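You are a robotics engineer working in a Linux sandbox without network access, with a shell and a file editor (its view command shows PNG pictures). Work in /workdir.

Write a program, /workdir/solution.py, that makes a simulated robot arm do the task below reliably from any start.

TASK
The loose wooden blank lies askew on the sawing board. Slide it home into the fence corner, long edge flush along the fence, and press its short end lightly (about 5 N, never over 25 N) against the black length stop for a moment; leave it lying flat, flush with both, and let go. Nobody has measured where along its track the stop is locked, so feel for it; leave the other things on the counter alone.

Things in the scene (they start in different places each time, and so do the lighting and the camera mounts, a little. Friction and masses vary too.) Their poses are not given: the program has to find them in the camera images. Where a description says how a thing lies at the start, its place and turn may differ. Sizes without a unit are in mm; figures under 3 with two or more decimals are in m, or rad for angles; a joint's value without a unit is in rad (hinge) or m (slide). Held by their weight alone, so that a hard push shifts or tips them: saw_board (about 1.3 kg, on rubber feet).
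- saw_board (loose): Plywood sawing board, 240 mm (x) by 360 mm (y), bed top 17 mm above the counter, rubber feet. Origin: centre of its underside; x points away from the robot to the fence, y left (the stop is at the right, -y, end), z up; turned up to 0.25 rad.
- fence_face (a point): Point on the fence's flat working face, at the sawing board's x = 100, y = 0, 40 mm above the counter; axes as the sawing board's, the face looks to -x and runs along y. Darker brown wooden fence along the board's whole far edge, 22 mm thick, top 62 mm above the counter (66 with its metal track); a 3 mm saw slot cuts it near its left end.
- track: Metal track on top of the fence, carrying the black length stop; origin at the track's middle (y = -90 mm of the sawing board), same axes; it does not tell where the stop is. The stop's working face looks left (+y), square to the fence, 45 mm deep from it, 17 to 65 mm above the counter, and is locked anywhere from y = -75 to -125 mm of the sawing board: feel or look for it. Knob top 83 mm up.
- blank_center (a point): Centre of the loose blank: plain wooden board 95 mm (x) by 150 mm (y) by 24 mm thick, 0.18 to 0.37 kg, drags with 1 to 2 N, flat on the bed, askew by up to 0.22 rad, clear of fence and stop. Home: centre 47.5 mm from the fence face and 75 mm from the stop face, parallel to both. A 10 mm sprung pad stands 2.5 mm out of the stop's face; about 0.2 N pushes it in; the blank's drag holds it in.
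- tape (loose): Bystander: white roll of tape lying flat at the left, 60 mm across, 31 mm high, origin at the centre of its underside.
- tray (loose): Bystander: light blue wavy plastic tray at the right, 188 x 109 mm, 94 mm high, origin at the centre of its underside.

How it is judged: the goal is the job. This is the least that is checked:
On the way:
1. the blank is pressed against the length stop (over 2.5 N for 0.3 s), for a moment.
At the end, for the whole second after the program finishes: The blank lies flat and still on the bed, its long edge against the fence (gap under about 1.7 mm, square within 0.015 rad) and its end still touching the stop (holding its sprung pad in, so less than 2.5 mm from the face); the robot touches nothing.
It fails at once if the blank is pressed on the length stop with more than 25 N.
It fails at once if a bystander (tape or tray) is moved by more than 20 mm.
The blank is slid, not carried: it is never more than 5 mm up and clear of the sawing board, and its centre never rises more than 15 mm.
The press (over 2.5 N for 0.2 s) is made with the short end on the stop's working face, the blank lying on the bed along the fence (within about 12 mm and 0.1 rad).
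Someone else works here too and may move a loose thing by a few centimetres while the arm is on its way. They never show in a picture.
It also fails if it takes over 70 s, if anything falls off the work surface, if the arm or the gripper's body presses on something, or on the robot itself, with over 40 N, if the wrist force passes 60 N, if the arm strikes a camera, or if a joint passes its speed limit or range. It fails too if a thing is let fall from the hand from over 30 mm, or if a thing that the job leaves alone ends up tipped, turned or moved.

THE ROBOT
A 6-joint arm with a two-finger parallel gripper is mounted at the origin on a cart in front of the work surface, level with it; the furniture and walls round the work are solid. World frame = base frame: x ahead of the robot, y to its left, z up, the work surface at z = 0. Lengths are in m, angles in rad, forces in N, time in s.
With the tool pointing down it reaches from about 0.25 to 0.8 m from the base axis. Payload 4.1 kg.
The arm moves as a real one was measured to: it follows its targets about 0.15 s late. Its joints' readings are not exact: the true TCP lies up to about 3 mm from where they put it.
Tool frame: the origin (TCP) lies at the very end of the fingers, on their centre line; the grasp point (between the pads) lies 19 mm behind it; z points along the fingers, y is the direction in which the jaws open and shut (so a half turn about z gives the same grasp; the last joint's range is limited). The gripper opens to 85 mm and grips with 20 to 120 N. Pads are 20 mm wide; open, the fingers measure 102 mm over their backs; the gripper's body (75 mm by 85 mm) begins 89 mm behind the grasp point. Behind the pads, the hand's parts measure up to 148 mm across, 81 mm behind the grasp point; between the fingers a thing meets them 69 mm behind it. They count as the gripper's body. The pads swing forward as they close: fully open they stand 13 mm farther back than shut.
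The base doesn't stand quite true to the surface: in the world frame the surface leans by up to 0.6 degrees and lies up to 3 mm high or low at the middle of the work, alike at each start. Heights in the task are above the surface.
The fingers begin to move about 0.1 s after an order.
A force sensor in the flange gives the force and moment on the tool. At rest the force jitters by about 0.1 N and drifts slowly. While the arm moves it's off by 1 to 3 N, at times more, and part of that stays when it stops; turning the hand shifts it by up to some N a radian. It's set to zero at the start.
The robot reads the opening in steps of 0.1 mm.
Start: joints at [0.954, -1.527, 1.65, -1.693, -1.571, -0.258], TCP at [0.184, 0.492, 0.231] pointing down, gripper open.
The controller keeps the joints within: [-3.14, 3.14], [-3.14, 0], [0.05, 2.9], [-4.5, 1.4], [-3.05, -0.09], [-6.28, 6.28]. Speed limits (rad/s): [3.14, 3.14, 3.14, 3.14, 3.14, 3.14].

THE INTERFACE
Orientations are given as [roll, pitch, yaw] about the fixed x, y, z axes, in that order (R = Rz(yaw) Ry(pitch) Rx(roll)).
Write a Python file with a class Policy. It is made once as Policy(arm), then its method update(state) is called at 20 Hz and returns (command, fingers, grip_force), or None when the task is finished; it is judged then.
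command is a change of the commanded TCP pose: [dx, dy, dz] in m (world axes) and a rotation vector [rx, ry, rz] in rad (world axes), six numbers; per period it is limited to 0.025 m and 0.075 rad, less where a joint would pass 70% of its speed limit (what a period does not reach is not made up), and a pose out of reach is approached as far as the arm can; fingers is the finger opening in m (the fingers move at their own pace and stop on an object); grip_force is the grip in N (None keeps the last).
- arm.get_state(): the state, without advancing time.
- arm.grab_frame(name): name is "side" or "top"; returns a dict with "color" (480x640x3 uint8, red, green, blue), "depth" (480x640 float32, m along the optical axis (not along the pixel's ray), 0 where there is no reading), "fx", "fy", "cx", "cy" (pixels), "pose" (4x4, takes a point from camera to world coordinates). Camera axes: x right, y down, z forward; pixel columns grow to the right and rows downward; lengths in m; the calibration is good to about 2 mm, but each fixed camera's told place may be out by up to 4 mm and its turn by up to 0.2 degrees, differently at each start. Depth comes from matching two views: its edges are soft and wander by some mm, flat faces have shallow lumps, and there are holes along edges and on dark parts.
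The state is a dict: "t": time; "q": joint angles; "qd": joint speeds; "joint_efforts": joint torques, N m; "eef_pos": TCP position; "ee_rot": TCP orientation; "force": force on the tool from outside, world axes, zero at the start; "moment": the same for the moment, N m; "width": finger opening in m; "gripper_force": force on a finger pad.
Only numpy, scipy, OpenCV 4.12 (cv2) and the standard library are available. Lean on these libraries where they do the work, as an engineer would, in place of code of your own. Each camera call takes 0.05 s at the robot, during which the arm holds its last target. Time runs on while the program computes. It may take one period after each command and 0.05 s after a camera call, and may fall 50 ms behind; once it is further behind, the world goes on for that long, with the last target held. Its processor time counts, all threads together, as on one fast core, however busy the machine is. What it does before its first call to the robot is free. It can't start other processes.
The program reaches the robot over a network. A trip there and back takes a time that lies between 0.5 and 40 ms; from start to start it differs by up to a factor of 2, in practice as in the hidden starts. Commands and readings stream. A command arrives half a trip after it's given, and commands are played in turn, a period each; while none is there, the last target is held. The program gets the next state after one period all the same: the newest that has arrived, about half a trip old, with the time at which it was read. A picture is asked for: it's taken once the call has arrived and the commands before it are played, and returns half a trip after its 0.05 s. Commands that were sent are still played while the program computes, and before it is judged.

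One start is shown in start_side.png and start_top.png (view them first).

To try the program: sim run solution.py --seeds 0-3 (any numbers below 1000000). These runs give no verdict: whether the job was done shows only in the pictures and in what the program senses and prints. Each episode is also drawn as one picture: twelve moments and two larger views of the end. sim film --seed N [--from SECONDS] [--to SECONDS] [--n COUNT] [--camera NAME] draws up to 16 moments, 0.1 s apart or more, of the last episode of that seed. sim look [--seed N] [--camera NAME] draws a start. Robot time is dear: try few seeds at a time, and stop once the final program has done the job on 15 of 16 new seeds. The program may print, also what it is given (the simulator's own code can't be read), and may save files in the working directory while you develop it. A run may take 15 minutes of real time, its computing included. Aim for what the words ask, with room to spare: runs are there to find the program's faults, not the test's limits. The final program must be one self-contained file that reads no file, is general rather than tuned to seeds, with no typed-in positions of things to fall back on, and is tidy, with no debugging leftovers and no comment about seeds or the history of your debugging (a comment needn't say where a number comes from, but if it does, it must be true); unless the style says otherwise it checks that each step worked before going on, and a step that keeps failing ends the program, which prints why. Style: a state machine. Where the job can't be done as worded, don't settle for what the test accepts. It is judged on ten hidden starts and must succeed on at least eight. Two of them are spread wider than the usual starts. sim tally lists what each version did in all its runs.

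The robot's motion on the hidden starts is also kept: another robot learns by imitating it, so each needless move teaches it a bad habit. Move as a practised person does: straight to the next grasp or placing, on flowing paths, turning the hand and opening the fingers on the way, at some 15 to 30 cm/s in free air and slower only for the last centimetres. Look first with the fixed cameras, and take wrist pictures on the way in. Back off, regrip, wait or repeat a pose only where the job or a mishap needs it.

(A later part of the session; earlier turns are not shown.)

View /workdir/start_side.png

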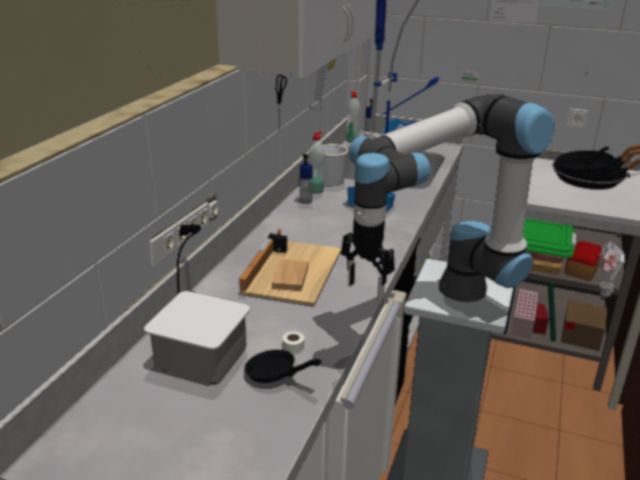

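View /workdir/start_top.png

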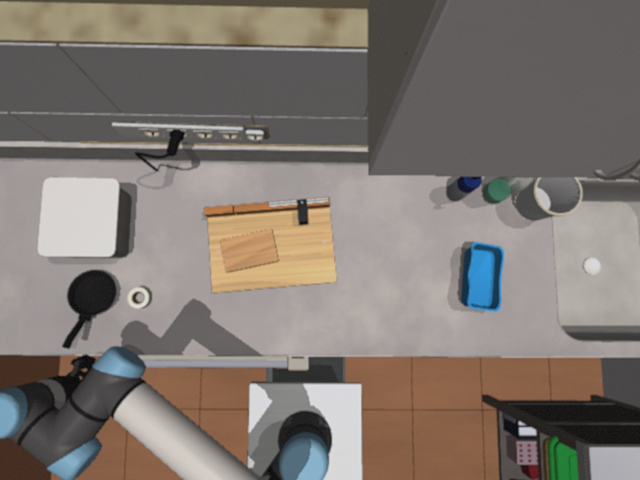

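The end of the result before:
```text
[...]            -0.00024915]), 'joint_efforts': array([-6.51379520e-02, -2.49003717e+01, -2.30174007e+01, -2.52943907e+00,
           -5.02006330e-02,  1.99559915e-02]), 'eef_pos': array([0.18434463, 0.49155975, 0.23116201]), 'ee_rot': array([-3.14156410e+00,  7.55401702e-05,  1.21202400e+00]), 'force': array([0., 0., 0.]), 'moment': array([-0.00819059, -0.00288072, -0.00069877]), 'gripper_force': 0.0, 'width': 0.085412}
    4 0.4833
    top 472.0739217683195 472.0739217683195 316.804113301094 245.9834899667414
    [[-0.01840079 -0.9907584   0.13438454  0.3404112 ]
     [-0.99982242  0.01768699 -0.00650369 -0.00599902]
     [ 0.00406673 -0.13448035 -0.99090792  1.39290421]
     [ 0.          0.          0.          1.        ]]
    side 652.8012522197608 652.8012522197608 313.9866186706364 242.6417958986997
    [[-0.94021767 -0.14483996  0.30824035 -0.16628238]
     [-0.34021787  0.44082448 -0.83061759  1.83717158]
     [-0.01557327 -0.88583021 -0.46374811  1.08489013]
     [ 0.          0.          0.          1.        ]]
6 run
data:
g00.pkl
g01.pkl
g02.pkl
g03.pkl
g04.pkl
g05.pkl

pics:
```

```bash
cd /workdir; cat > dev/view.py <<'E'
import numpy as np, pickle, cv2, glob
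from scipy.interpolate import griddata
def cloud(f):
    d=f['depth']; v,u=np.mgrid[:480,:640]
    P=np.stack([(u-f['cx'])/f['fx']*d,(v-f['cy'])/f['fy']*d,d],-1)
    return P@f['pose'][:3,:3].T+f['pose'][:3,3]
rows=[]
for p in sorted(glob.glob('data/g*.pkl'))[:6]:
    D=pickle.load(open(p,'rb')); f=D['top'][0]
    W=cloud(f); z=np.where(f['depth']>0,W[...,2],np.nan)
    sl=np.s_[170:320,180:400]
    c=cv2.resize(f['color'][sl][...,::-1],None,fx=3,fy=3,interpolation=cv2.INTER_CUBIC)
    h=cv2.applyColorMap(np.clip((np.nan_to_num(z[sl],nan=-1)+0.01)/0.09*255,0,255).astype(np.uint8),cv2.COLORMAP_TURBO); h[np.isnan(z[sl])]=0
    rows.append(np.hstack([c,cv2.resize(h,None,fx=3,fy=3,interpolation=cv2.INTER_NEAREST)]))
cv2.imwrite('pics/a.png',np.vstack(rows[:3]));cv2.imwrite('pics/b.png',np.vstack(rows[3:]))
E
python3 dev/view.py
```

View /workdir/pics/a.png

View /workdir/pics/b.png

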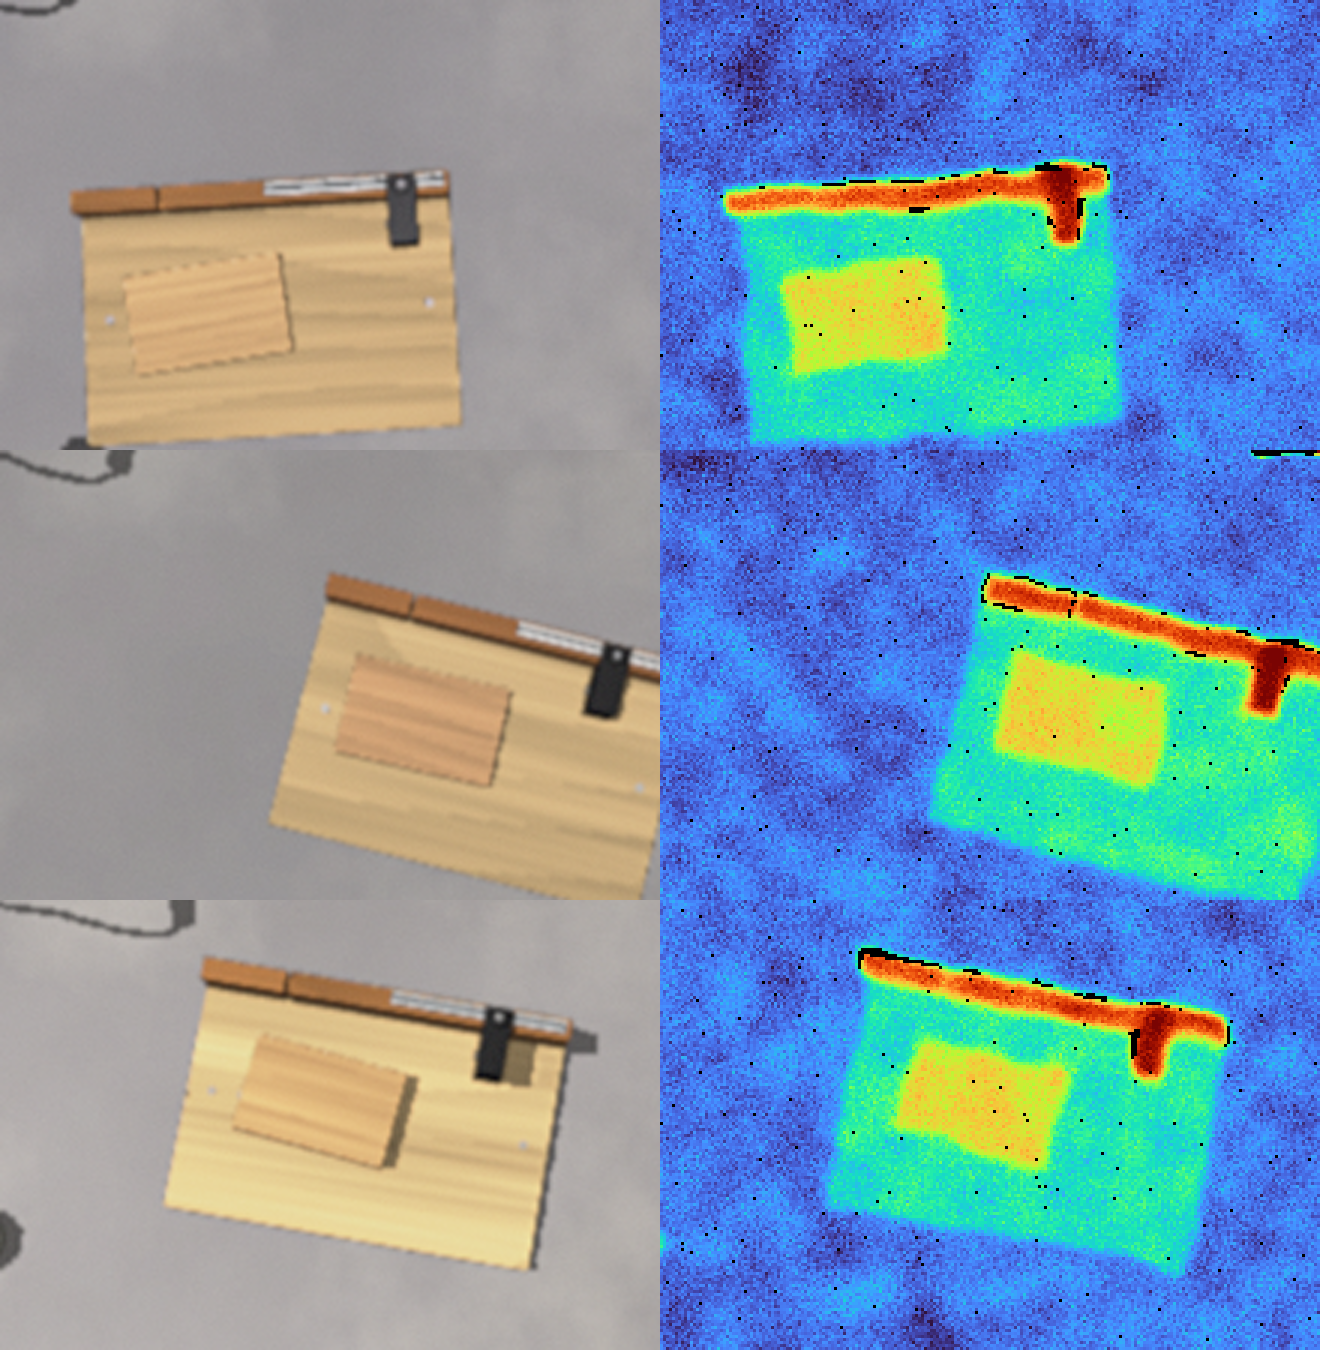

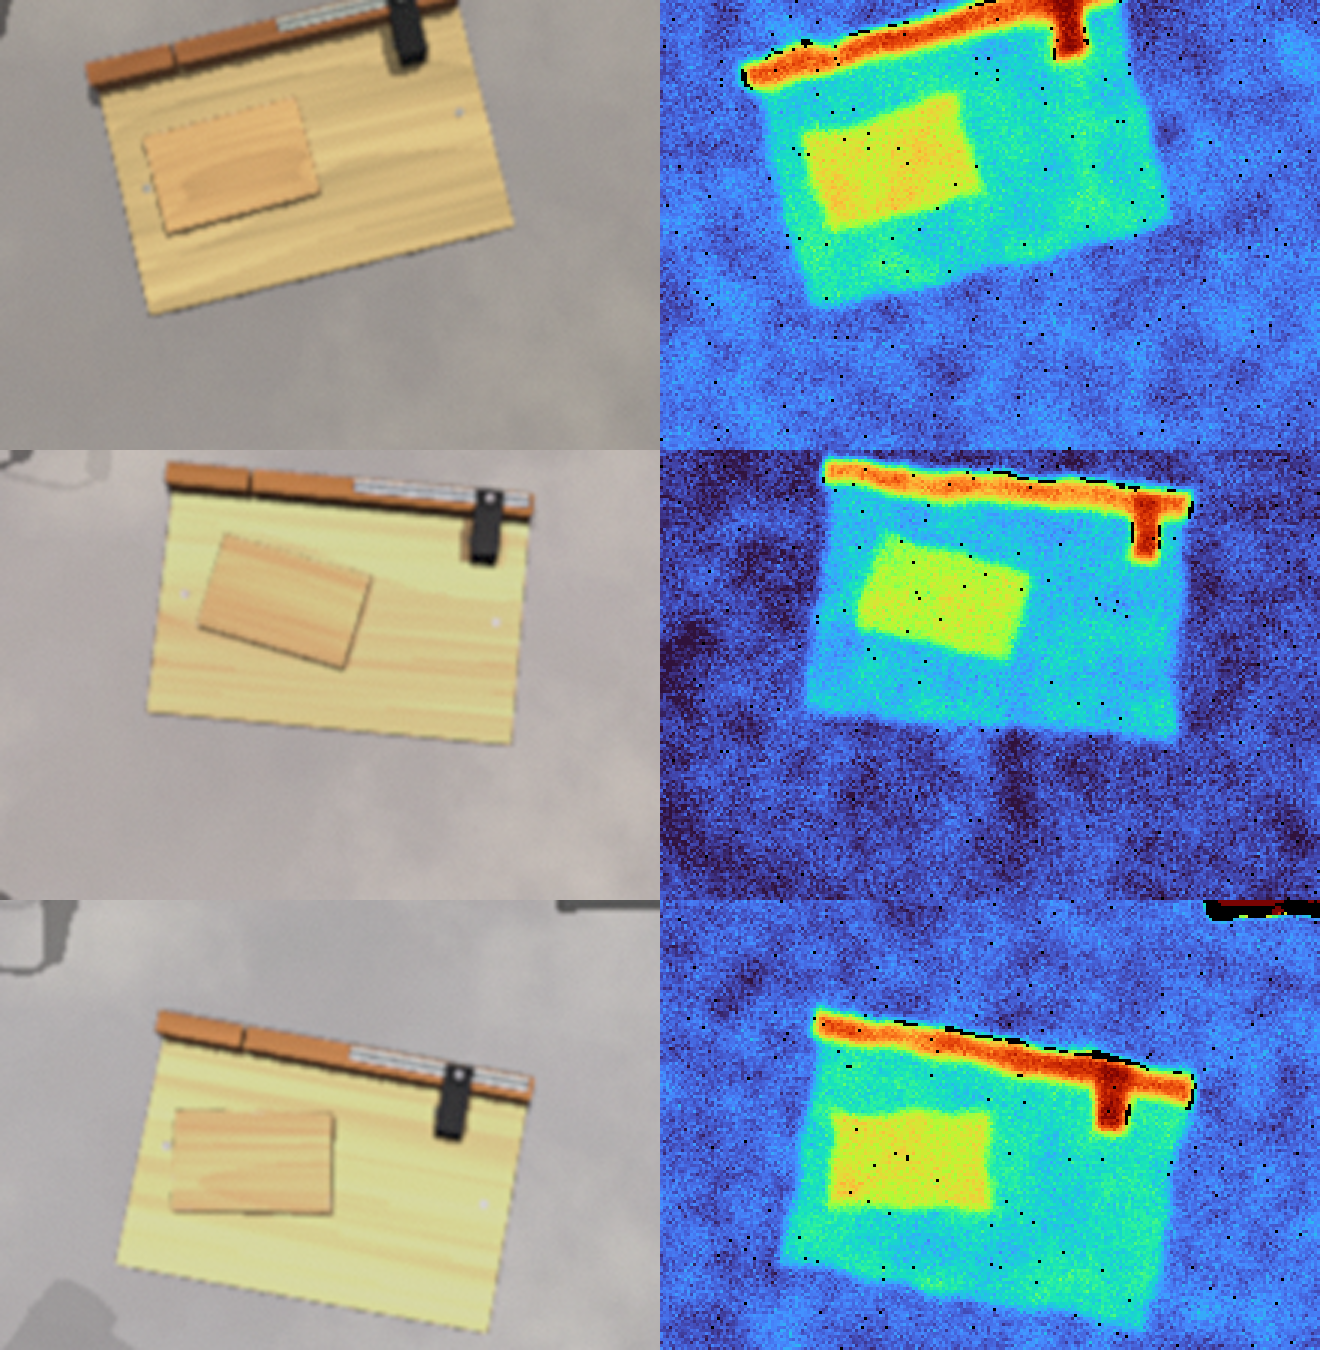

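```bash
cd /workdir; cat > dev/noise.py <<'E'
import numpy as np, pickle, cv2, glob
def cloud(f):
    d=f['depth']; v,u=np.mgrid[:480,:640]
    P=np.stack([(u-f['cx'])/f['fx']*d,(v-f['cy'])/f['fy']*d,d],-1)
    return P@f['pose'][:3,:3].T+f['pose'][:3,3]
for p in sorted(glob.glob('data/g*.pkl')):
    D=pickle.load(open(p,'rb'))
    Ws=[cloud(f) for f in D['top']]
    W=Ws[0]; m=(D['top'][0]['depth']>0)&(abs(W[...,2])<0.013)&(W[...,0]>0.28)&(W[...,0]<0.78)&(abs(W[...,1])<0.5)
    A=np.c_[W[m][:,:2]-[0.5,0],np.ones(m.sum())]; c=np.linalg.lstsq(A,W[m][:,2],rcond=None)[0]
    m2=m&(D['top'][1]['depth']>0)
    dz=np.where(m2,Ws[0][...,2]-Ws[1][...,2],0)
    print(p,c.round(4),'res',np.std(A@c-W[m][:,2]).round(4),'diff',dz[m2].std().round(4),'diff smooth',cv2.blur(dz,(7,7))[m2].std().round(4), 'col',np.std(D['top'][0]['color'].astype(float)-D['top'][1]['color']))
D=pickle.load(open('data/g00.pkl','rb'))
rows=[]
for f in D['top']:
    W=cloud(f); z=np.where(f['depth']>0,W[...,2],np.nan); sl=np.s_[210:325,190:350]
    h=cv2.applyColorMap(np.clip((np.nan_to_num(z[sl],nan=-1)+0.01)/0.09*255,0,255).astype(np.uint8),cv2.COLORMAP_TURBO); h[np.isnan(z[sl])]=0
    rows.append(cv2.resize(h,None,fx=3,fy=3,interpolation=cv2.INTER_NEAREST))
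f=D['side'][0]; W=cloud(f); z=np.where(f['depth']>0,W[...,2],np.nan); sl=np.s_[210:325,200:360]
h=cv2.applyColorMap(np.clip((np.nan_to_num(z[sl],nan=-1)+0.01)/0.09*255,0,255).astype(np.uint8),cv2.COLORMAP_TURBO); h[np.isnan(z[sl])]=0
r2=[cv2.resize(x,None,fx=3,fy=3,interpolation=cv2.INTER_NEAREST) for x in (h,f['color'][sl][...,::-1],cv2.cvtColor(cv2.cvtColor(D['top'][0]['color'],cv2.COLOR_RGB2HSV)[210:325,190:350,1]*2,cv2.COLOR_GRAY2BGR))]
cv2.imwrite('pics/a.png',np.vstack([np.hstack(rows),np.hstack(r2)]))
E
python3 dev/noise.py
```

View /workdir/pics/a.png

```text
data/g00.pkl [-0.0058 -0.0049  0.0033] res 0.0036 diff 0.0046 diff smooth 0.0017 col 1.5820638752622436
data/g01.pkl [-0.0038 -0.0033  0.0035] res 0.0036 diff 0.0045 diff smooth 0.0017 col 1.5496010700218361
data/g02.pkl [-0.0008 -0.0004  0.0032] res 0.0038 diff 0.0046 diff smooth 0.0018 col 1.6070577182669283
data/g03.pkl [-0.0033 -0.0007  0.0024] res 0.0037 diff 0.0044 diff smooth 0.0016 col 1.6115771297730799
data/g04.pkl [ 0.0013 -0.0024 -0.0022] res 0.005 diff 0.0047 diff smooth 0.0018 col 1.6649310188877104
data/g05.pkl [-0.0048 -0.002   0.002 ] res 0.0037 diff 0.0044 diff smooth 0.0016 col 1.6088699470125651
```

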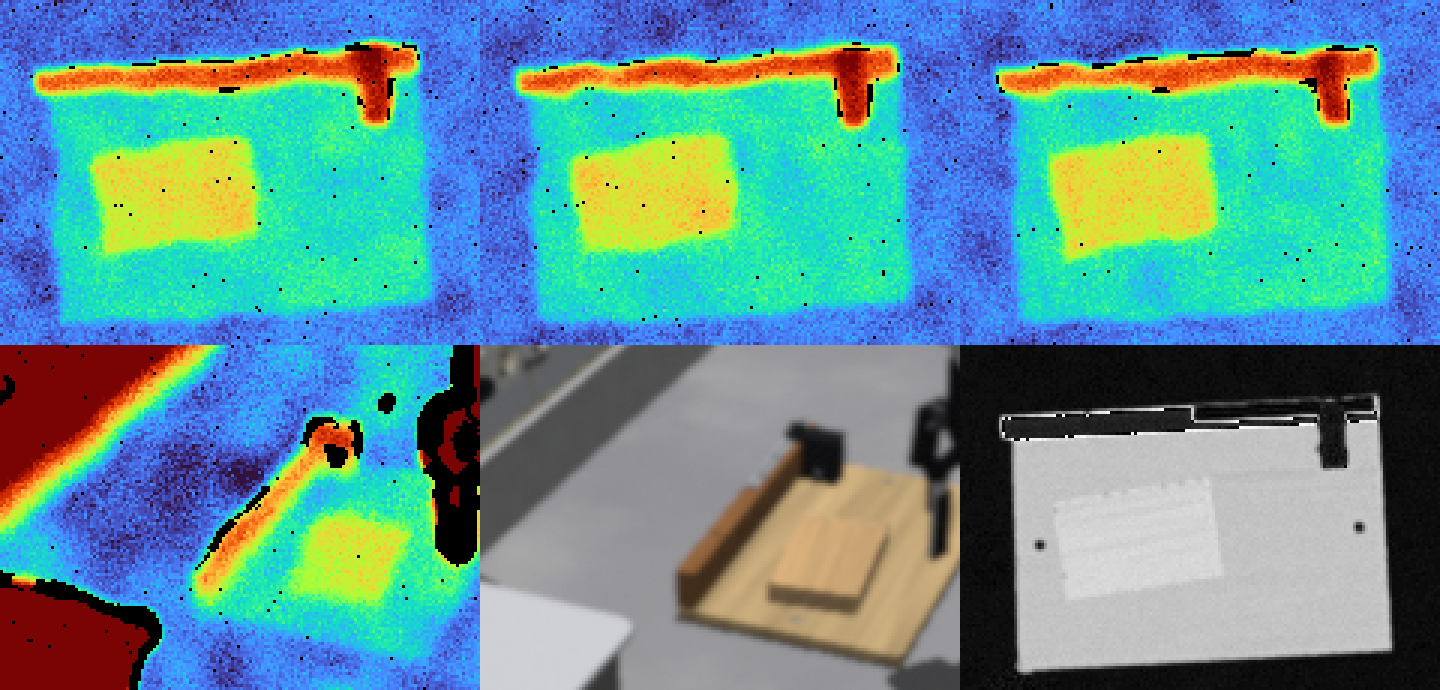

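```bash
cd /workdir; cat > dev/chroma.py <<'E'
import numpy as np, pickle, cv2, glob
rows=[]
for p in sorted(glob.glob('data/g*.pkl')):
    f=pickle.load(open(p,'rb'))['top'][0]
    c=f['color'][160:320,180:410].astype(np.float32)+1
    a=np.log(c[...,0]/c[...,2]); b=np.log(c[...,0]/c[...,1]); g=np.log(c[...,1]/c[...,2])
    ims=[np.clip(a/1.0,0,1),np.clip((b+0.05)/0.4,0,1),np.clip(g/0.7,0,1)]
    rows.append(np.hstack([cv2.resize((i*255).astype(np.uint8),None,fx=2,fy=2,interpolation=cv2.INTER_NEAREST) for i in ims]))
cv2.imwrite('pics/a.png',np.vstack(rows))
E
python3 dev/chroma.py
```

View /workdir/pics/a.png

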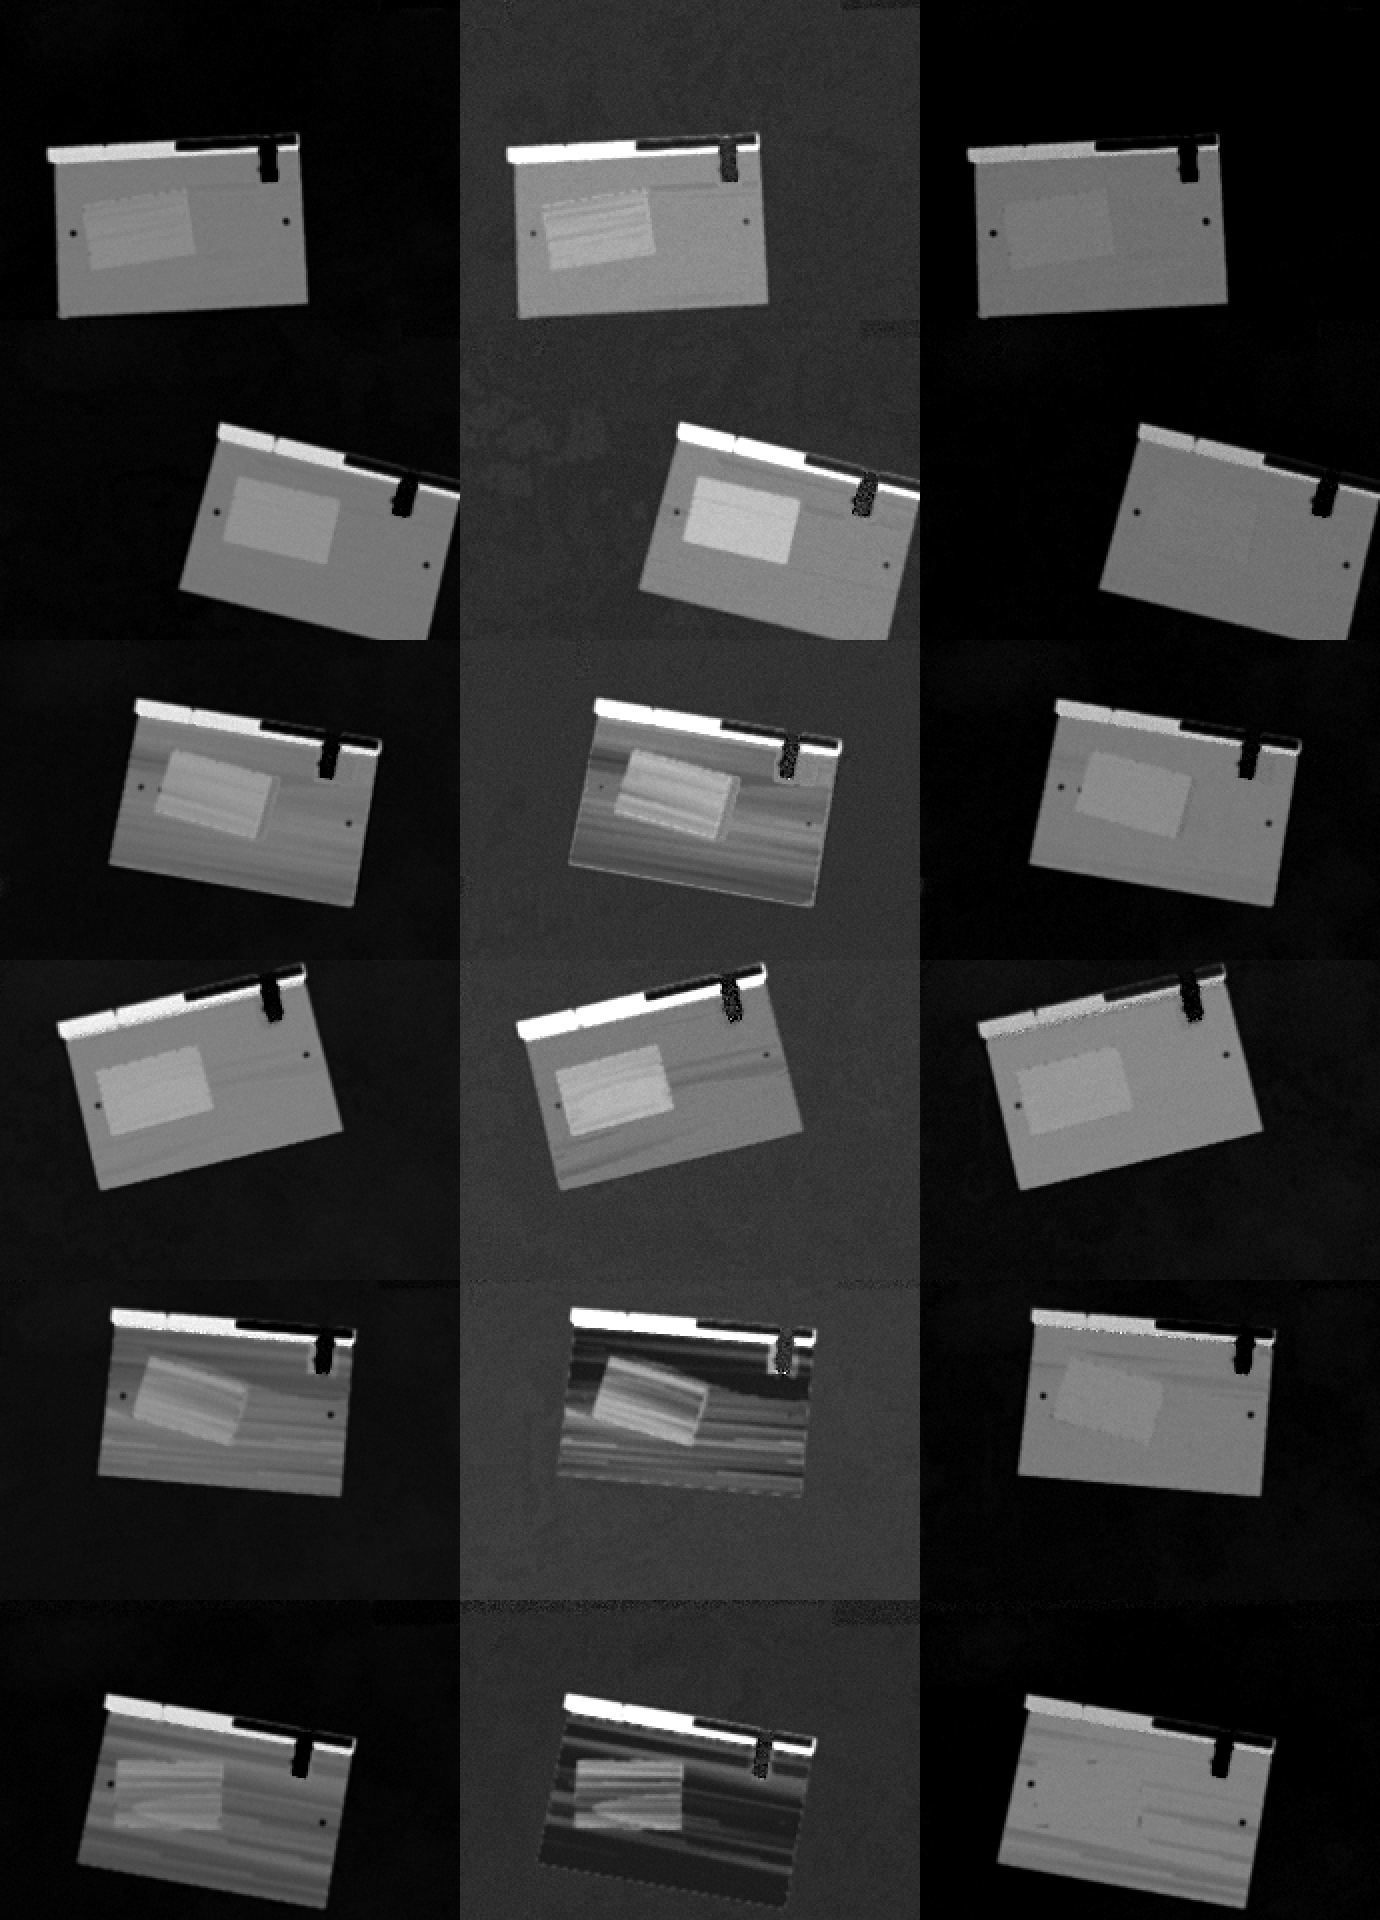

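```bash
cd /workdir; cat > dev/percep.py <<'E'
from dataclasses import dataclass
import cv2
import numpy as np
from scipy.optimize import least_squares
from scipy.special import expit

BOARD_HALF = np.array([0.120, 0.180])
BED_Z = 0.017
FENCE_X = 0.100
FENCE_THICKNESS = 0.022
FENCE_Z = 0.062
STOP_DEPTH = 0.045
STOP_Z = 0.065
STOP_RANGE = (-0.125, -0.075)
BLANK_HALF = np.array([0.0475, 0.075])
BLANK_THICKNESS = 0.024
CLUTTER_Z = 0.100

def turn(angle):
    c, s = np.cos(angle), np.sin(angle)
    return np.array([[c, -s], [s, c]])
def to_local(pose, xy):
    return (xy - pose[:2]) @ turn(pose[2])
def to_world(pose, xy):
    return xy @ turn(pose[2]).T + pose[:2]
def box_distance(xy, half):
    return np.maximum(np.abs(xy[..., 0]) - half[0], np.abs(xy[..., 1]) - half[1])

class NotSeen(Exception):
    pass

@dataclass
class Scene:
    board: np.ndarray
    blank: np.ndarray
    stop_y: float
    bed_z: float

class TopView:
    def __init__(self, frame, centre, radius):
        rot, self.eye = frame["pose"][:3, :3], frame["pose"][:3, 3]
        focal = np.array([frame["fx"], frame["fy"]])
        middle = np.array([frame["cx"], frame["cy"]])
        seen = (np.append(centre, BED_Z) - self.eye) @ rot
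        low = np.maximum(middle + focal * (seen[:2] - radius) / seen[2], 0).astype(int)
        high = np.minimum(middle + focal * (seen[:2] + radius) / seen[2], frame["depth"].shape[::-1]).astype(int)
        window = np.s_[low[1]:high[1], low[0]:high[0]]
        rows, cols = np.mgrid[window]
        self.rays = np.dstack([(cols - middle[0]) / focal[0], (rows - middle[1]) / focal[1], np.ones(rows.shape)]) @ rot.T
        depth = cv2.medianBlur(np.ascontiguousarray(frame["depth"][window]), 3)
        self.z = self.eye[2] + depth * self.rays[..., 2]
        tall = (depth > 0) & (self.z > CLUTTER_Z)
        holes = cv2.morphologyEx(np.uint8(depth == 0), cv2.MORPH_OPEN, np.ones((4, 4), np.uint8))
        self.clear = cv2.dilate(np.uint8(tall) | holes, np.ones((7, 7), np.uint8)) == 0
        self.has_depth = self.clear & (depth > 0)
        colour = frame["color"][window].astype(np.float32)
        yellow = (colour[..., 1] - colour[..., 2]) / (colour[..., 1] + 20)
        counter = self.has_depth & (np.abs(self.z) < BED_Z / 2)
        self.wood = np.clip((yellow - np.median(yellow[counter]) - 0.05) / 0.16, 0, 1)

    def on_plane(self, z):
        return self.eye[:2] + self.rays[..., :2] * ((z - self.eye[2]) / self.rays[..., 2:])

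def largest_box(mask, xy):
    count, labels, stats, _ = cv2.connectedComponentsWithStats(np.uint8(mask))
    if count < 2:
        raise NotSeen("nothing there")
    blob = labels == 1 + np.argmax(stats[1:, cv2.CC_STAT_AREA])
    centre, _, angle = cv2.minAreaRect(np.float32(xy[blob]))
    return np.array([*centre, (np.radians(angle) + np.pi / 4) % (np.pi / 2) - np.pi / 4])

def fit_outline(distance, inside, usable, pose, name):
    for band, softness, thin in ((0.06, 0.005, 7), (0.012, 0.0012, 1)):
        near = usable & (np.abs(distance(pose, np.s_[:])) < band)
        pick = tuple(i[::thin] for i in np.nonzero(near))
        target = inside[pick]
        fit = least_squares(lambda p: expit(-distance(p, pick) / softness) - target, pose, x_scale=[0.01, 0.01, 0.1], method='lm', xtol=1e-4, ftol=1e-4, max_nfev=60)
        pose = fit.x
    cov=np.linalg.inv(fit.jac.T@fit.jac+1e-6*np.eye(3))
    print('   ',name,'n',len(target),'rms %.3f'%np.sqrt(np.mean(fit.fun**2)),'sd',(np.sqrt(np.diag(cov))*1000).round(2))
    return pose

def find_board(view, guess):
    bed, top = view.on_plane(BED_Z), view.on_plane(FENCE_Z)
    if guess is None:
        guess = largest_box((view.wood > 0.5) & view.has_depth & (view.z > 0), bed)
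    fence_centre = np.array([FENCE_X + FENCE_THICKNESS / 2, 0])
    fence_half = (FENCE_THICKNESS / 2, BOARD_HALF[1])
    def distance(pose, pick):
        return np.minimum(box_distance(to_local(pose, bed[pick]), BOARD_HALF),
                          box_distance(to_local(pose, top[pick]) - fence_centre, fence_half))
    solid = np.where(view.z > (BED_Z + FENCE_Z) / 2 , 1, view.wood)
    local = to_local(guess, top)
    track = (local[..., 0] > FENCE_X - STOP_DEPTH - 0.01) & (local[..., 1] < 0.01)
    return fit_outline(distance, view.wood, view.clear & ~track, guess, 'board')

def find_stop(view, board):
    faces = []
    for z in (BED_Z, STOP_Z):
        x, y = np.moveaxis(to_local(board, view.on_plane(z)), -1, 0)
        strip = view.clear & (np.abs(x - FENCE_X + STOP_DEPTH / 2) < 0.010) & (y > STOP_RANGE[0] - 0.04) & (y < STOP_RANGE[1] + 0.02)
        dark = y[strip & (view.wood < 0.5)]
        if len(dark) < 20: raise NotSeen("stop")
        faces.append(np.percentile(dark, 95))
    return min(faces)+0.0015

def find_blank(view, board, stop_y, guess):
    top = view.on_plane(BED_Z + BLANK_THICKNESS)
    local = to_local(board, top)
    x, y = local[..., 0], local[..., 1]
    usable = view.has_depth & (x < FENCE_X - 0.006) & ~((x > FENCE_X - STOP_DEPTH - 0.012) & (y < stop_y + 0.01))
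    levels = view.z[usable & (view.wood > 0.9) & (box_distance(local, BOARD_HALF) < -0.008)]
    bed_z = np.median(levels[levels < np.percentile(levels, 20) + BLANK_THICKNESS / 2])
    raised = np.clip((view.z - bed_z - BLANK_THICKNESS / 2) / 0.016 + 0.5, 0, 1) * (view.wood > 0.5)
    if guess is None:
        guess = largest_box(cv2.morphologyEx(np.uint8(usable & (raised > 0.5)), cv2.MORPH_OPEN, np.ones((5, 5), np.uint8)), top)
    pose = fit_outline(lambda p, pick: box_distance(to_local(p, top[pick]), BLANK_HALF), raised, usable, guess, 'blank')
    return pose, bed_z

def survey(frame, last=None):
    if last is None:
        view = TopView(frame, np.array([0.5, 0.0]), np.array([0.6,0.3]))
        board = find_board(view, None)
        stop_y = find_stop(view, board)
        guess=None
    else:
        view = TopView(frame, last.board[:2], np.array([0.27,0.23]))
        board = find_board(view, last.board); stop_y=last.stop_y; guess=last.blank
    blank, bed_z = find_blank(view, board, stop_y, guess)
    return Scene(board, blank, stop_y, bed_z)
E
cat > dev/t1.py <<'E'
import sys; sys.path.insert(0,'dev')
from percep import *
import pickle,glob,time
np.set_printoptions(precision=4,suppress=True)
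ims=[]
def draw(f,s):
    im=cv2.resize(f['color'][...,::-1],None,fx=4,fy=4,interpolation=cv2.INTER_CUBIC)
    def pr(xy,z):
        p=(np.c_[xy,np.full(len(xy),z)]-f['pose'][:3,3])@f['pose'][:3,:3]
        return (np.c_[p[:,0]/p[:,2]*f['fx']+f['cx'],p[:,1]/p[:,2]*f['fy']+f['cy']]+.5)*4-.5
    sq=np.array([[1,1],[1,-1],[-1,-1],[-1,1]])
    for xy,z in ((to_world(s.board,sq*BOARD_HALF),BED_Z),(to_world(s.blank,sq*BLANK_HALF),0.041),(to_world(s.board,np.array([[.1,.18],[.1,-.18]])),.062),(to_world(s.board,np.array([[.1,s.stop_y],[.055,s.stop_y]])),.017),(to_world(s.board,np.array([[.1,s.stop_y],[.055,s.stop_y]])),.065)):
        cv2.polylines(im,[np.int32(pr(xy,z)*16)],True,(0,0,255),1,cv2.LINE_AA,4)
    c=pr(s.board[None,:2],0)[0].astype(int)
    return im[c[1]-260:c[1]+240,c[0]-320:c[0]+320]
if __name__=='__main__':
  for p in sorted(glob.glob('data/g*.pkl')):
    D=pickle.load(open(p,'rb')); s=None
    for f in D['top']:
        t=time.process_time(); s=survey(f,s); print(s.board,to_local(s.board,s.blank[:2]),round(s.blank[2]-s.board[2],4),round(s.stop_y,4),round(s.bed_z,4),'ms',round((time.process_time()-t)*1000))
    ims.append(draw(f,s))
  cv2.imwrite('pics/a.png',np.vstack([np.hstack(ims[:3]),np.hstack(ims[3:6])]))
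E
OMP_NUM_THREADS=1 python3 dev/t1.py
```

View /workdir/pics/a.png

```text
    board n 2922 rms 0.090 sd [0.34 0.38 2.84]
    blank n 1446 rms 0.151 sd [0.44 0.55 9.13]
[0.4385 0.1276 0.0439] [-0.0002  0.058 ] 0.0775 -0.1207 0.0201 ms 95
    board n 2930 rms 0.087 sd [0.34 0.38 2.84]
    blank n 1449 rms 0.163 sd [0.45 0.55 9.12]
[0.4385 0.1276 0.0437] [0.0001 0.0597] 0.1117 -0.1207 0.0203 ms 34
    board n 2936 rms 0.086 sd [0.34 0.38 2.84]
    blank n 1445 rms 0.158 sd [0.44 0.56 9.08]
[0.4385 0.1276 0.0437] [0.001  0.0603] 0.1081 -0.1207 0.0201 ms 32
    board n 3039 rms 0.091 sd [0.34 0.37 2.82]
    blank n 1462 rms 0.158 sd [0.45 0.54 9.07]
[ 0.4699 -0.0665 -0.2419] [0.0111 0.0616] 0.0174 -0.0874 0.022 ms 69
    board n 3022 rms 0.091 sd [0.34 0.37 2.82]
    blank n 1463 rms 0.214 sd [0.45 0.54 9.08]
[ 0.4699 -0.0666 -0.2419] [0.0105 0.0622] 0.0013 -0.0874 0.0221 ms 27
    board n 3020 rms 0.091 sd [0.34 0.37 2.82]
    blank n 1468 rms 0.168 sd [0.45 0.54 9.11]
[ 0.4699 -0.0666 -0.2419] [0.0105 0.0612] -0.0058 -0.0874 0.022 ms 27
    board n 2891 rms 0.082 sd [0.35 0.38 2.87]
    blank n 1393 rms 0.192 sd [0.46 0.55 9.29]
[ 0.5312  0.0309 -0.2031] [0.0054 0.0463] -0.1065 -0.0964 0.0207 ms 72
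    board n 2893 rms 0.082 sd [0.35 0.38 2.88]
    blank n 1389 rms 0.184 sd [0.46 0.56 9.3 ]
[ 0.5312  0.0309 -0.2032] [0.0067 0.0452] -0.0924 -0.0964 0.0202 ms 26
    board n 2891 rms 0.083 sd [0.35 0.38 2.88]
    blank n 1394 rms 0.152 sd [0.46 0.55 9.35]
[ 0.5312  0.0309 -0.2032] [0.0062 0.0467] -0.0993 -0.0964 0.0207 ms 31
    board n 3077 rms 0.102 sd [0.34 0.37 2.82]
    blank n 1455 rms 0.152 sd [0.45 0.55 9.04]
[0.5815 0.0827 0.2246] [-0.0002  0.0687] 0.0521 -0.1097 0.0189 ms 70
    board n 3061 rms 0.102 sd [0.34 0.38 2.83]
    blank n 1458 rms 0.152 sd [0.45 0.54 9.12]
[0.5815 0.0827 0.2246] [-0.0003  0.0671] 0.1039 -0.1097 0.0189 ms 33
    board n 3062 rms 0.102 sd [0.34 0.38 2.83]
    blank n 1453 rms 0.154 sd [0.45 0.55 9.01]
[0.5815 0.0827 0.2247] [-0.0007  0.0686] 0.0847 -0.1097 0.0191 ms 28
    board n 2903 rms 0.119 sd [0.35 0.38 2.9 ]
    blank n 1364 rms 0.167 sd [0.46 0.56 9.4 ]
[ 0.5986  0.0538 -0.1065] [0.0007 0.0546] -0.1675 -0.1221 0.0137 ms 58
    board n 2903 rms 0.119 sd [0.35 0.39 2.9 ]
    blank n 1366 rms 0.206 sd [0.46 0.56 9.34]
[ 0.5986  0.0538 -0.1066] [-0.0002  0.0564] -0.1725 -0.1221 0.0136 ms 23
    board n 2896 rms 0.118 sd [0.35 0.39 2.9 ]
    blank n 1365 rms 0.155 sd [0.46 0.57 9.33]
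[ 0.5986  0.0538 -0.1066] [0.0009 0.0556] -0.174 -0.1221 0.0135 ms 28
    board n 3037 rms 0.113 sd [0.34 0.37 2.79]
    blank n 1480 rms 0.217 sd [0.44 0.55 9.02]
[ 0.5002  0.0617 -0.2112] [-0.0004  0.0697] 0.164 -0.0959 0.0191 ms 69
    board n 3029 rms 0.113 sd [0.34 0.37 2.8 ]
    blank n 1470 rms 0.169 sd [0.44 0.55 9.05]
[ 0.5002  0.0617 -0.2113] [-0.0015  0.068 ] 0.1814 -0.0959 0.0182 ms 27
    board n 3033 rms 0.113 sd [0.34 0.37 2.8 ]
    blank n 1464 rms 0.160 sd [0.44 0.55 9.09]
[ 0.5002  0.0617 -0.2113] [-0.0005  0.0675] 0.1732 -0.0959 0.019 ms 24
```

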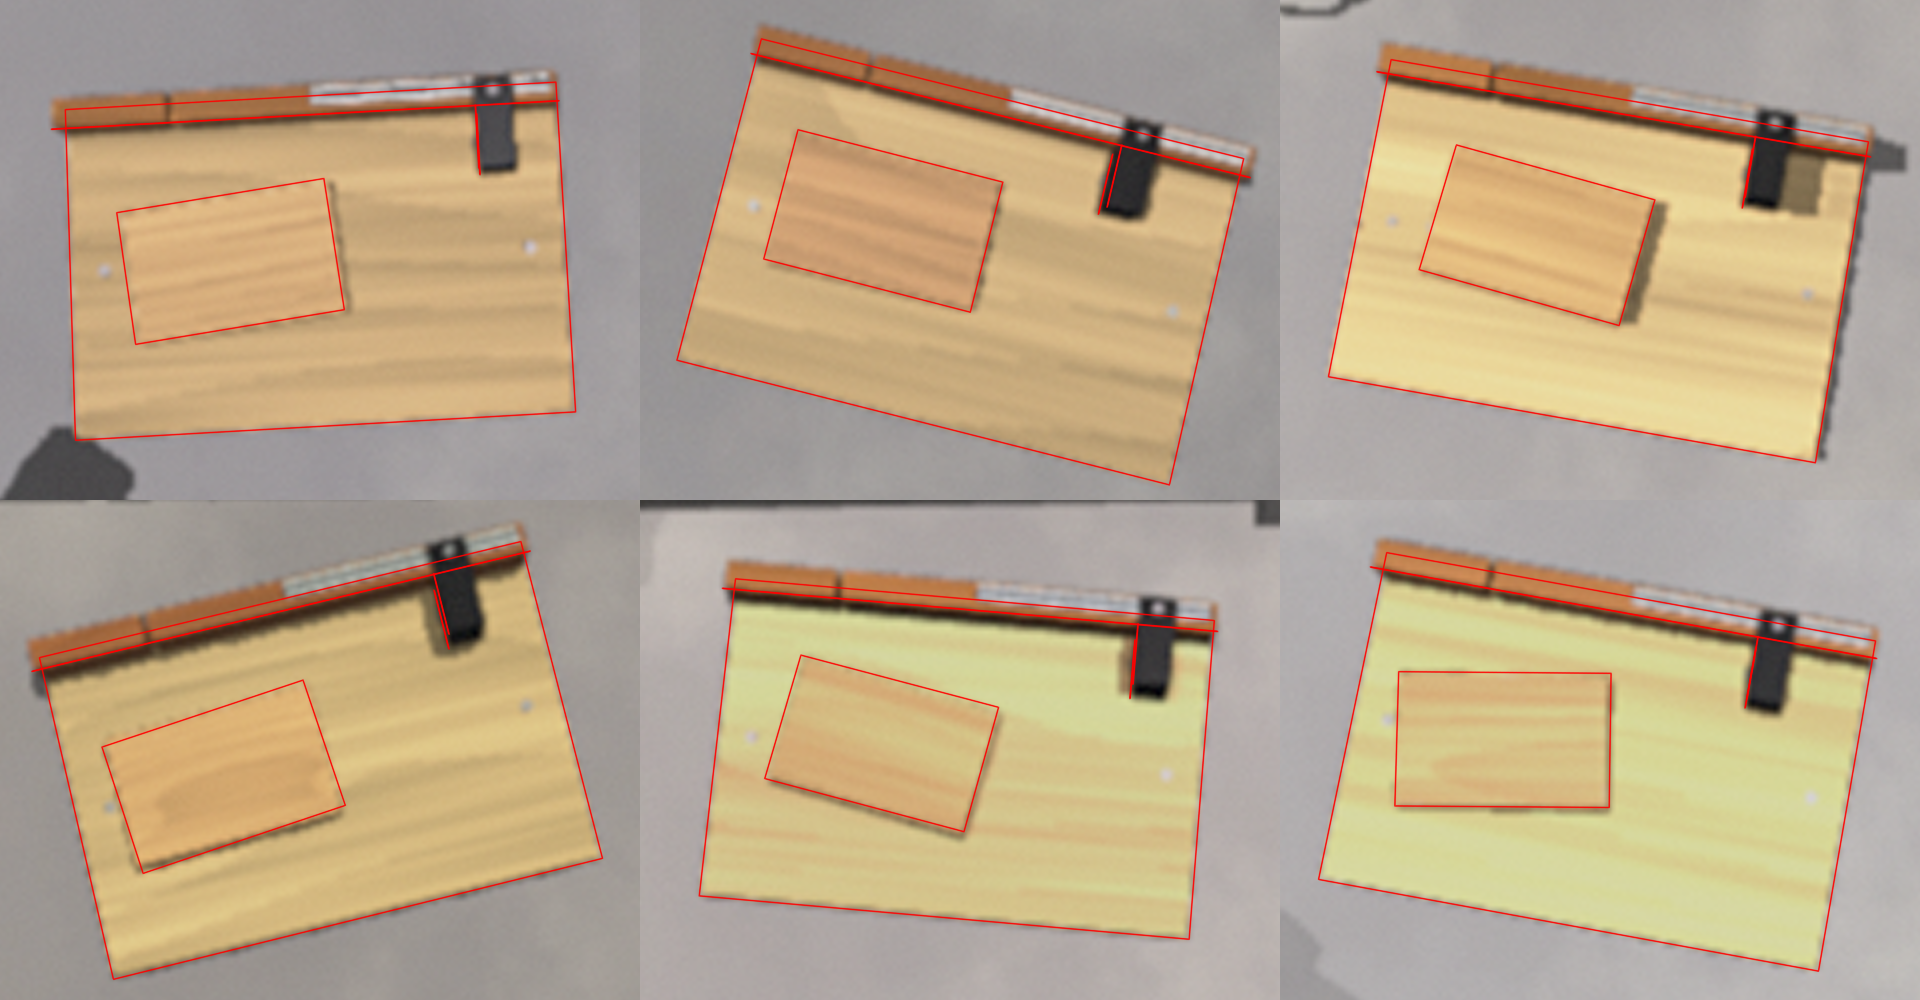

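```bash
cd /workdir; cat > dev/exp1.py <<'E'
import sys; sys.path.insert(0,'/workdir/dev')
from percep import *
import pickle, os
from scipy.spatial.transform import Rotation as Rot
np.set_printoptions(precision=4,suppress=True)
class Policy:
    def __init__(s,arm):
        s.arm=arm; s.log=[]; s.frames=[]; s.tag=''; s.g=s.run(); s.st=None
    def update(s,st):
        s.st=st
        if not s.log:
            s.pos=st['eef_pos'].copy(); s.yaw=st['ee_rot'][2]
        s.log.append(dict(st,tag=s.tag,cmd=np.r_[s.pos,s.yaw]))
        try: d=next(s.g)
        except StopIteration:
            pickle.dump((s.log,s.frames),open('/workdir/data/e_%d.pkl'%round(s.sc0.board[0]*1e3),'wb')); print('saved',round(s.sc0.board[0]*1e3)); return None
        s.pos=s.pos+d[:3]; s.yaw+=d[3]
        return np.r_[d[:3],0,0,d[3]],0.085,None
    def snap(s):
        f=s.arm.grab_frame('top'); s.frames.append((s.st['t'],s.tag,f,s.st['eef_pos'])); return f
    def move(s,p,yaw,T,snap=0):
        n=int(T*20); a=np.r_[s.pos,s.yaw]; b=np.r_[p,yaw]
        for i in range(1,n+1):
            u=i/n; u=u*u*(3-2*u)
            if snap and i%snap==0: s.snap()
            yield a+(b-a)*u-np.r_[s.pos,s.yaw]
    def wait(s,T):
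        for i in range(int(T*20)): yield np.zeros(4)
    def guard(s,d,v,F,dist):
        f0=s.st['force'].copy()
        for i in range(int(dist/v*20)):
            if -(s.st['force']-f0)@d>F: print(s.tag,'hit',s.st['eef_pos'],s.pos,s.st['force']-f0); return
            yield np.r_[d*v/20,0]
        print(s.tag,'no hit')
    def run(s):
        sc=s.sc0=survey(s.snap())
        A=np.arctan2(63,57); j=np.array([np.cos(A),np.sin(A)]); n=np.array([j[1],-j[0]])
        off=np.array([-.0475,.075])+np.array([j[0],-j[1]])*0.0425-0.01*n
        s.tag='go'
        hy=lambda y: y+A+np.pi/2
        xy=to_world(sc.blank,off+[-.012,.012])
        yield from s.move(np.r_[xy,0.07],hy(sc.blank[2]),2.5,5)
        s.tag='hover'; yield from s.wait(.5)
        sc=survey(s.snap(),sc); print(s.sc0,sc)
        xy=to_world(sc.blank,off+[-.012,.012])
        s.tag='down'; yield from s.move(np.r_[xy,0.024],hy(sc.blank[2]),1)
        yield from s.wait(.4)
        s.tag='bed'; yield from s.guard(np.array([0,0,-1.]),0.005,3,0.035)
        zb=s.st['eef_pos'][2]
        yield from s.wait(.5)
        s.tag='up'; yield from s.move(np.r_[xy,zb+0.009],s.yaw,.5); yield from s.wait(.4)
        s.tag='engage'; yield from s.move(np.r_[to_world(sc.blank,off),zb+0.009],s.yaw,1);s.snap()
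        loc=to_local(sc.board,sc.blank[:2]); tgt=np.array([0.0525-0.012,loc[1]-0.03])
        s.tag='push'; yield from s.move(np.r_[to_world(sc.board,tgt+off),zb+0.009],hy(sc.board[2]),1.5)
        yield from s.wait(.5); s.snap()
        ex=np.r_[turn(sc.board[2])[:,0],0]; ey=np.r_[turn(sc.board[2])[:,1],0]
        s.tag='fence'; yield from s.guard(ex,0.005,5,0.03)
        print('local',to_local(sc.board,s.pos[:2])-off)
        yield from s.wait(.7); s.snap()
        s.tag='back'; yield from s.move(s.pos-ex*0.0007,s.yaw,.3); yield from s.wait(.5)
        loc=to_local(sc.board,s.pos[:2])-off
        s.tag='slide'; yield from s.move(s.pos-ey*(loc[1]-sc.stop_y-0.075-0.012),s.yaw,1.5); yield from s.wait(.5); s.snap()
        s.tag='stop'; yield from s.guard(-ey,0.005,5,0.03)
        print('local',to_local(sc.board,s.pos[:2])-off-[0,sc.stop_y])
        yield from s.wait(.7); s.snap()
        s.tag='rel'; yield from s.move(s.pos+(ey-ex)*0.008,s.yaw,.6); yield from s.wait(.4)
        s.tag='lift'; yield from s.move(s.pos+(ey-ex)*0.03+[0,0,.1],s.yaw,1); yield from s.wait(.4)
        s.snap()
E
sim run dev/exp1.py --seeds 0; ls pics data
```

```text
seed 0: ran (30.79 s)
  peaks (forces smoothed over 0.04 s; joint_speed as a share of its limit): {'wrist_N': 20.77, 'joint_speed': 0.39}
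  printed:
        board n 3039 rms 0.091 sd [0.34 0.37 2.82]
        blank n 1462 rms 0.158 sd [0.45 0.54 9.07]
        board n 1513 rms 0.092 sd [0.54 0.51 3.8 ]
        blank n 872 rms 0.198 sd [ 0.63  0.77 14.33]
    Scene(board=array([ 0.4699, -0.0665, -0.2419]), blank=array([ 0.4954, -0.0094, -0.2245]), stop_y=np.float64(-0.08737901270122833), bed_z=np.float64(0.022002679803203584)) Scene(board=array([ 0.4691, -0.0661, -0.2417]), blank=array([ 0.4942, -0.0081, -0.233 ]), stop_y=np.float64(-0.08737901270122833), bed_z=np.float64(0.022919628770193157))
    bed hit [0.4712 0.0613 0.0031] [0.4712 0.0613 0.0022] [-0.9644  0.1077  4.7379]
    fence hit [0.5137 0.008  0.0119] [0.5149 0.0076 0.0121] [-6.1733  1.7007  4.3093]
    local [0.0532 0.0323]
    stop no hit
    local [0.0525 0.057 ]
    saved 470
seed 0 drawn, picture: /workdir/pics/film_7_0.png
1 run
data:
e_470.pkl
g00.pkl
g01.pkl
g02.pkl
g03.pkl
g04.pkl
g05.pkl

pics:
a.png
b.png
film_7_0.png
```

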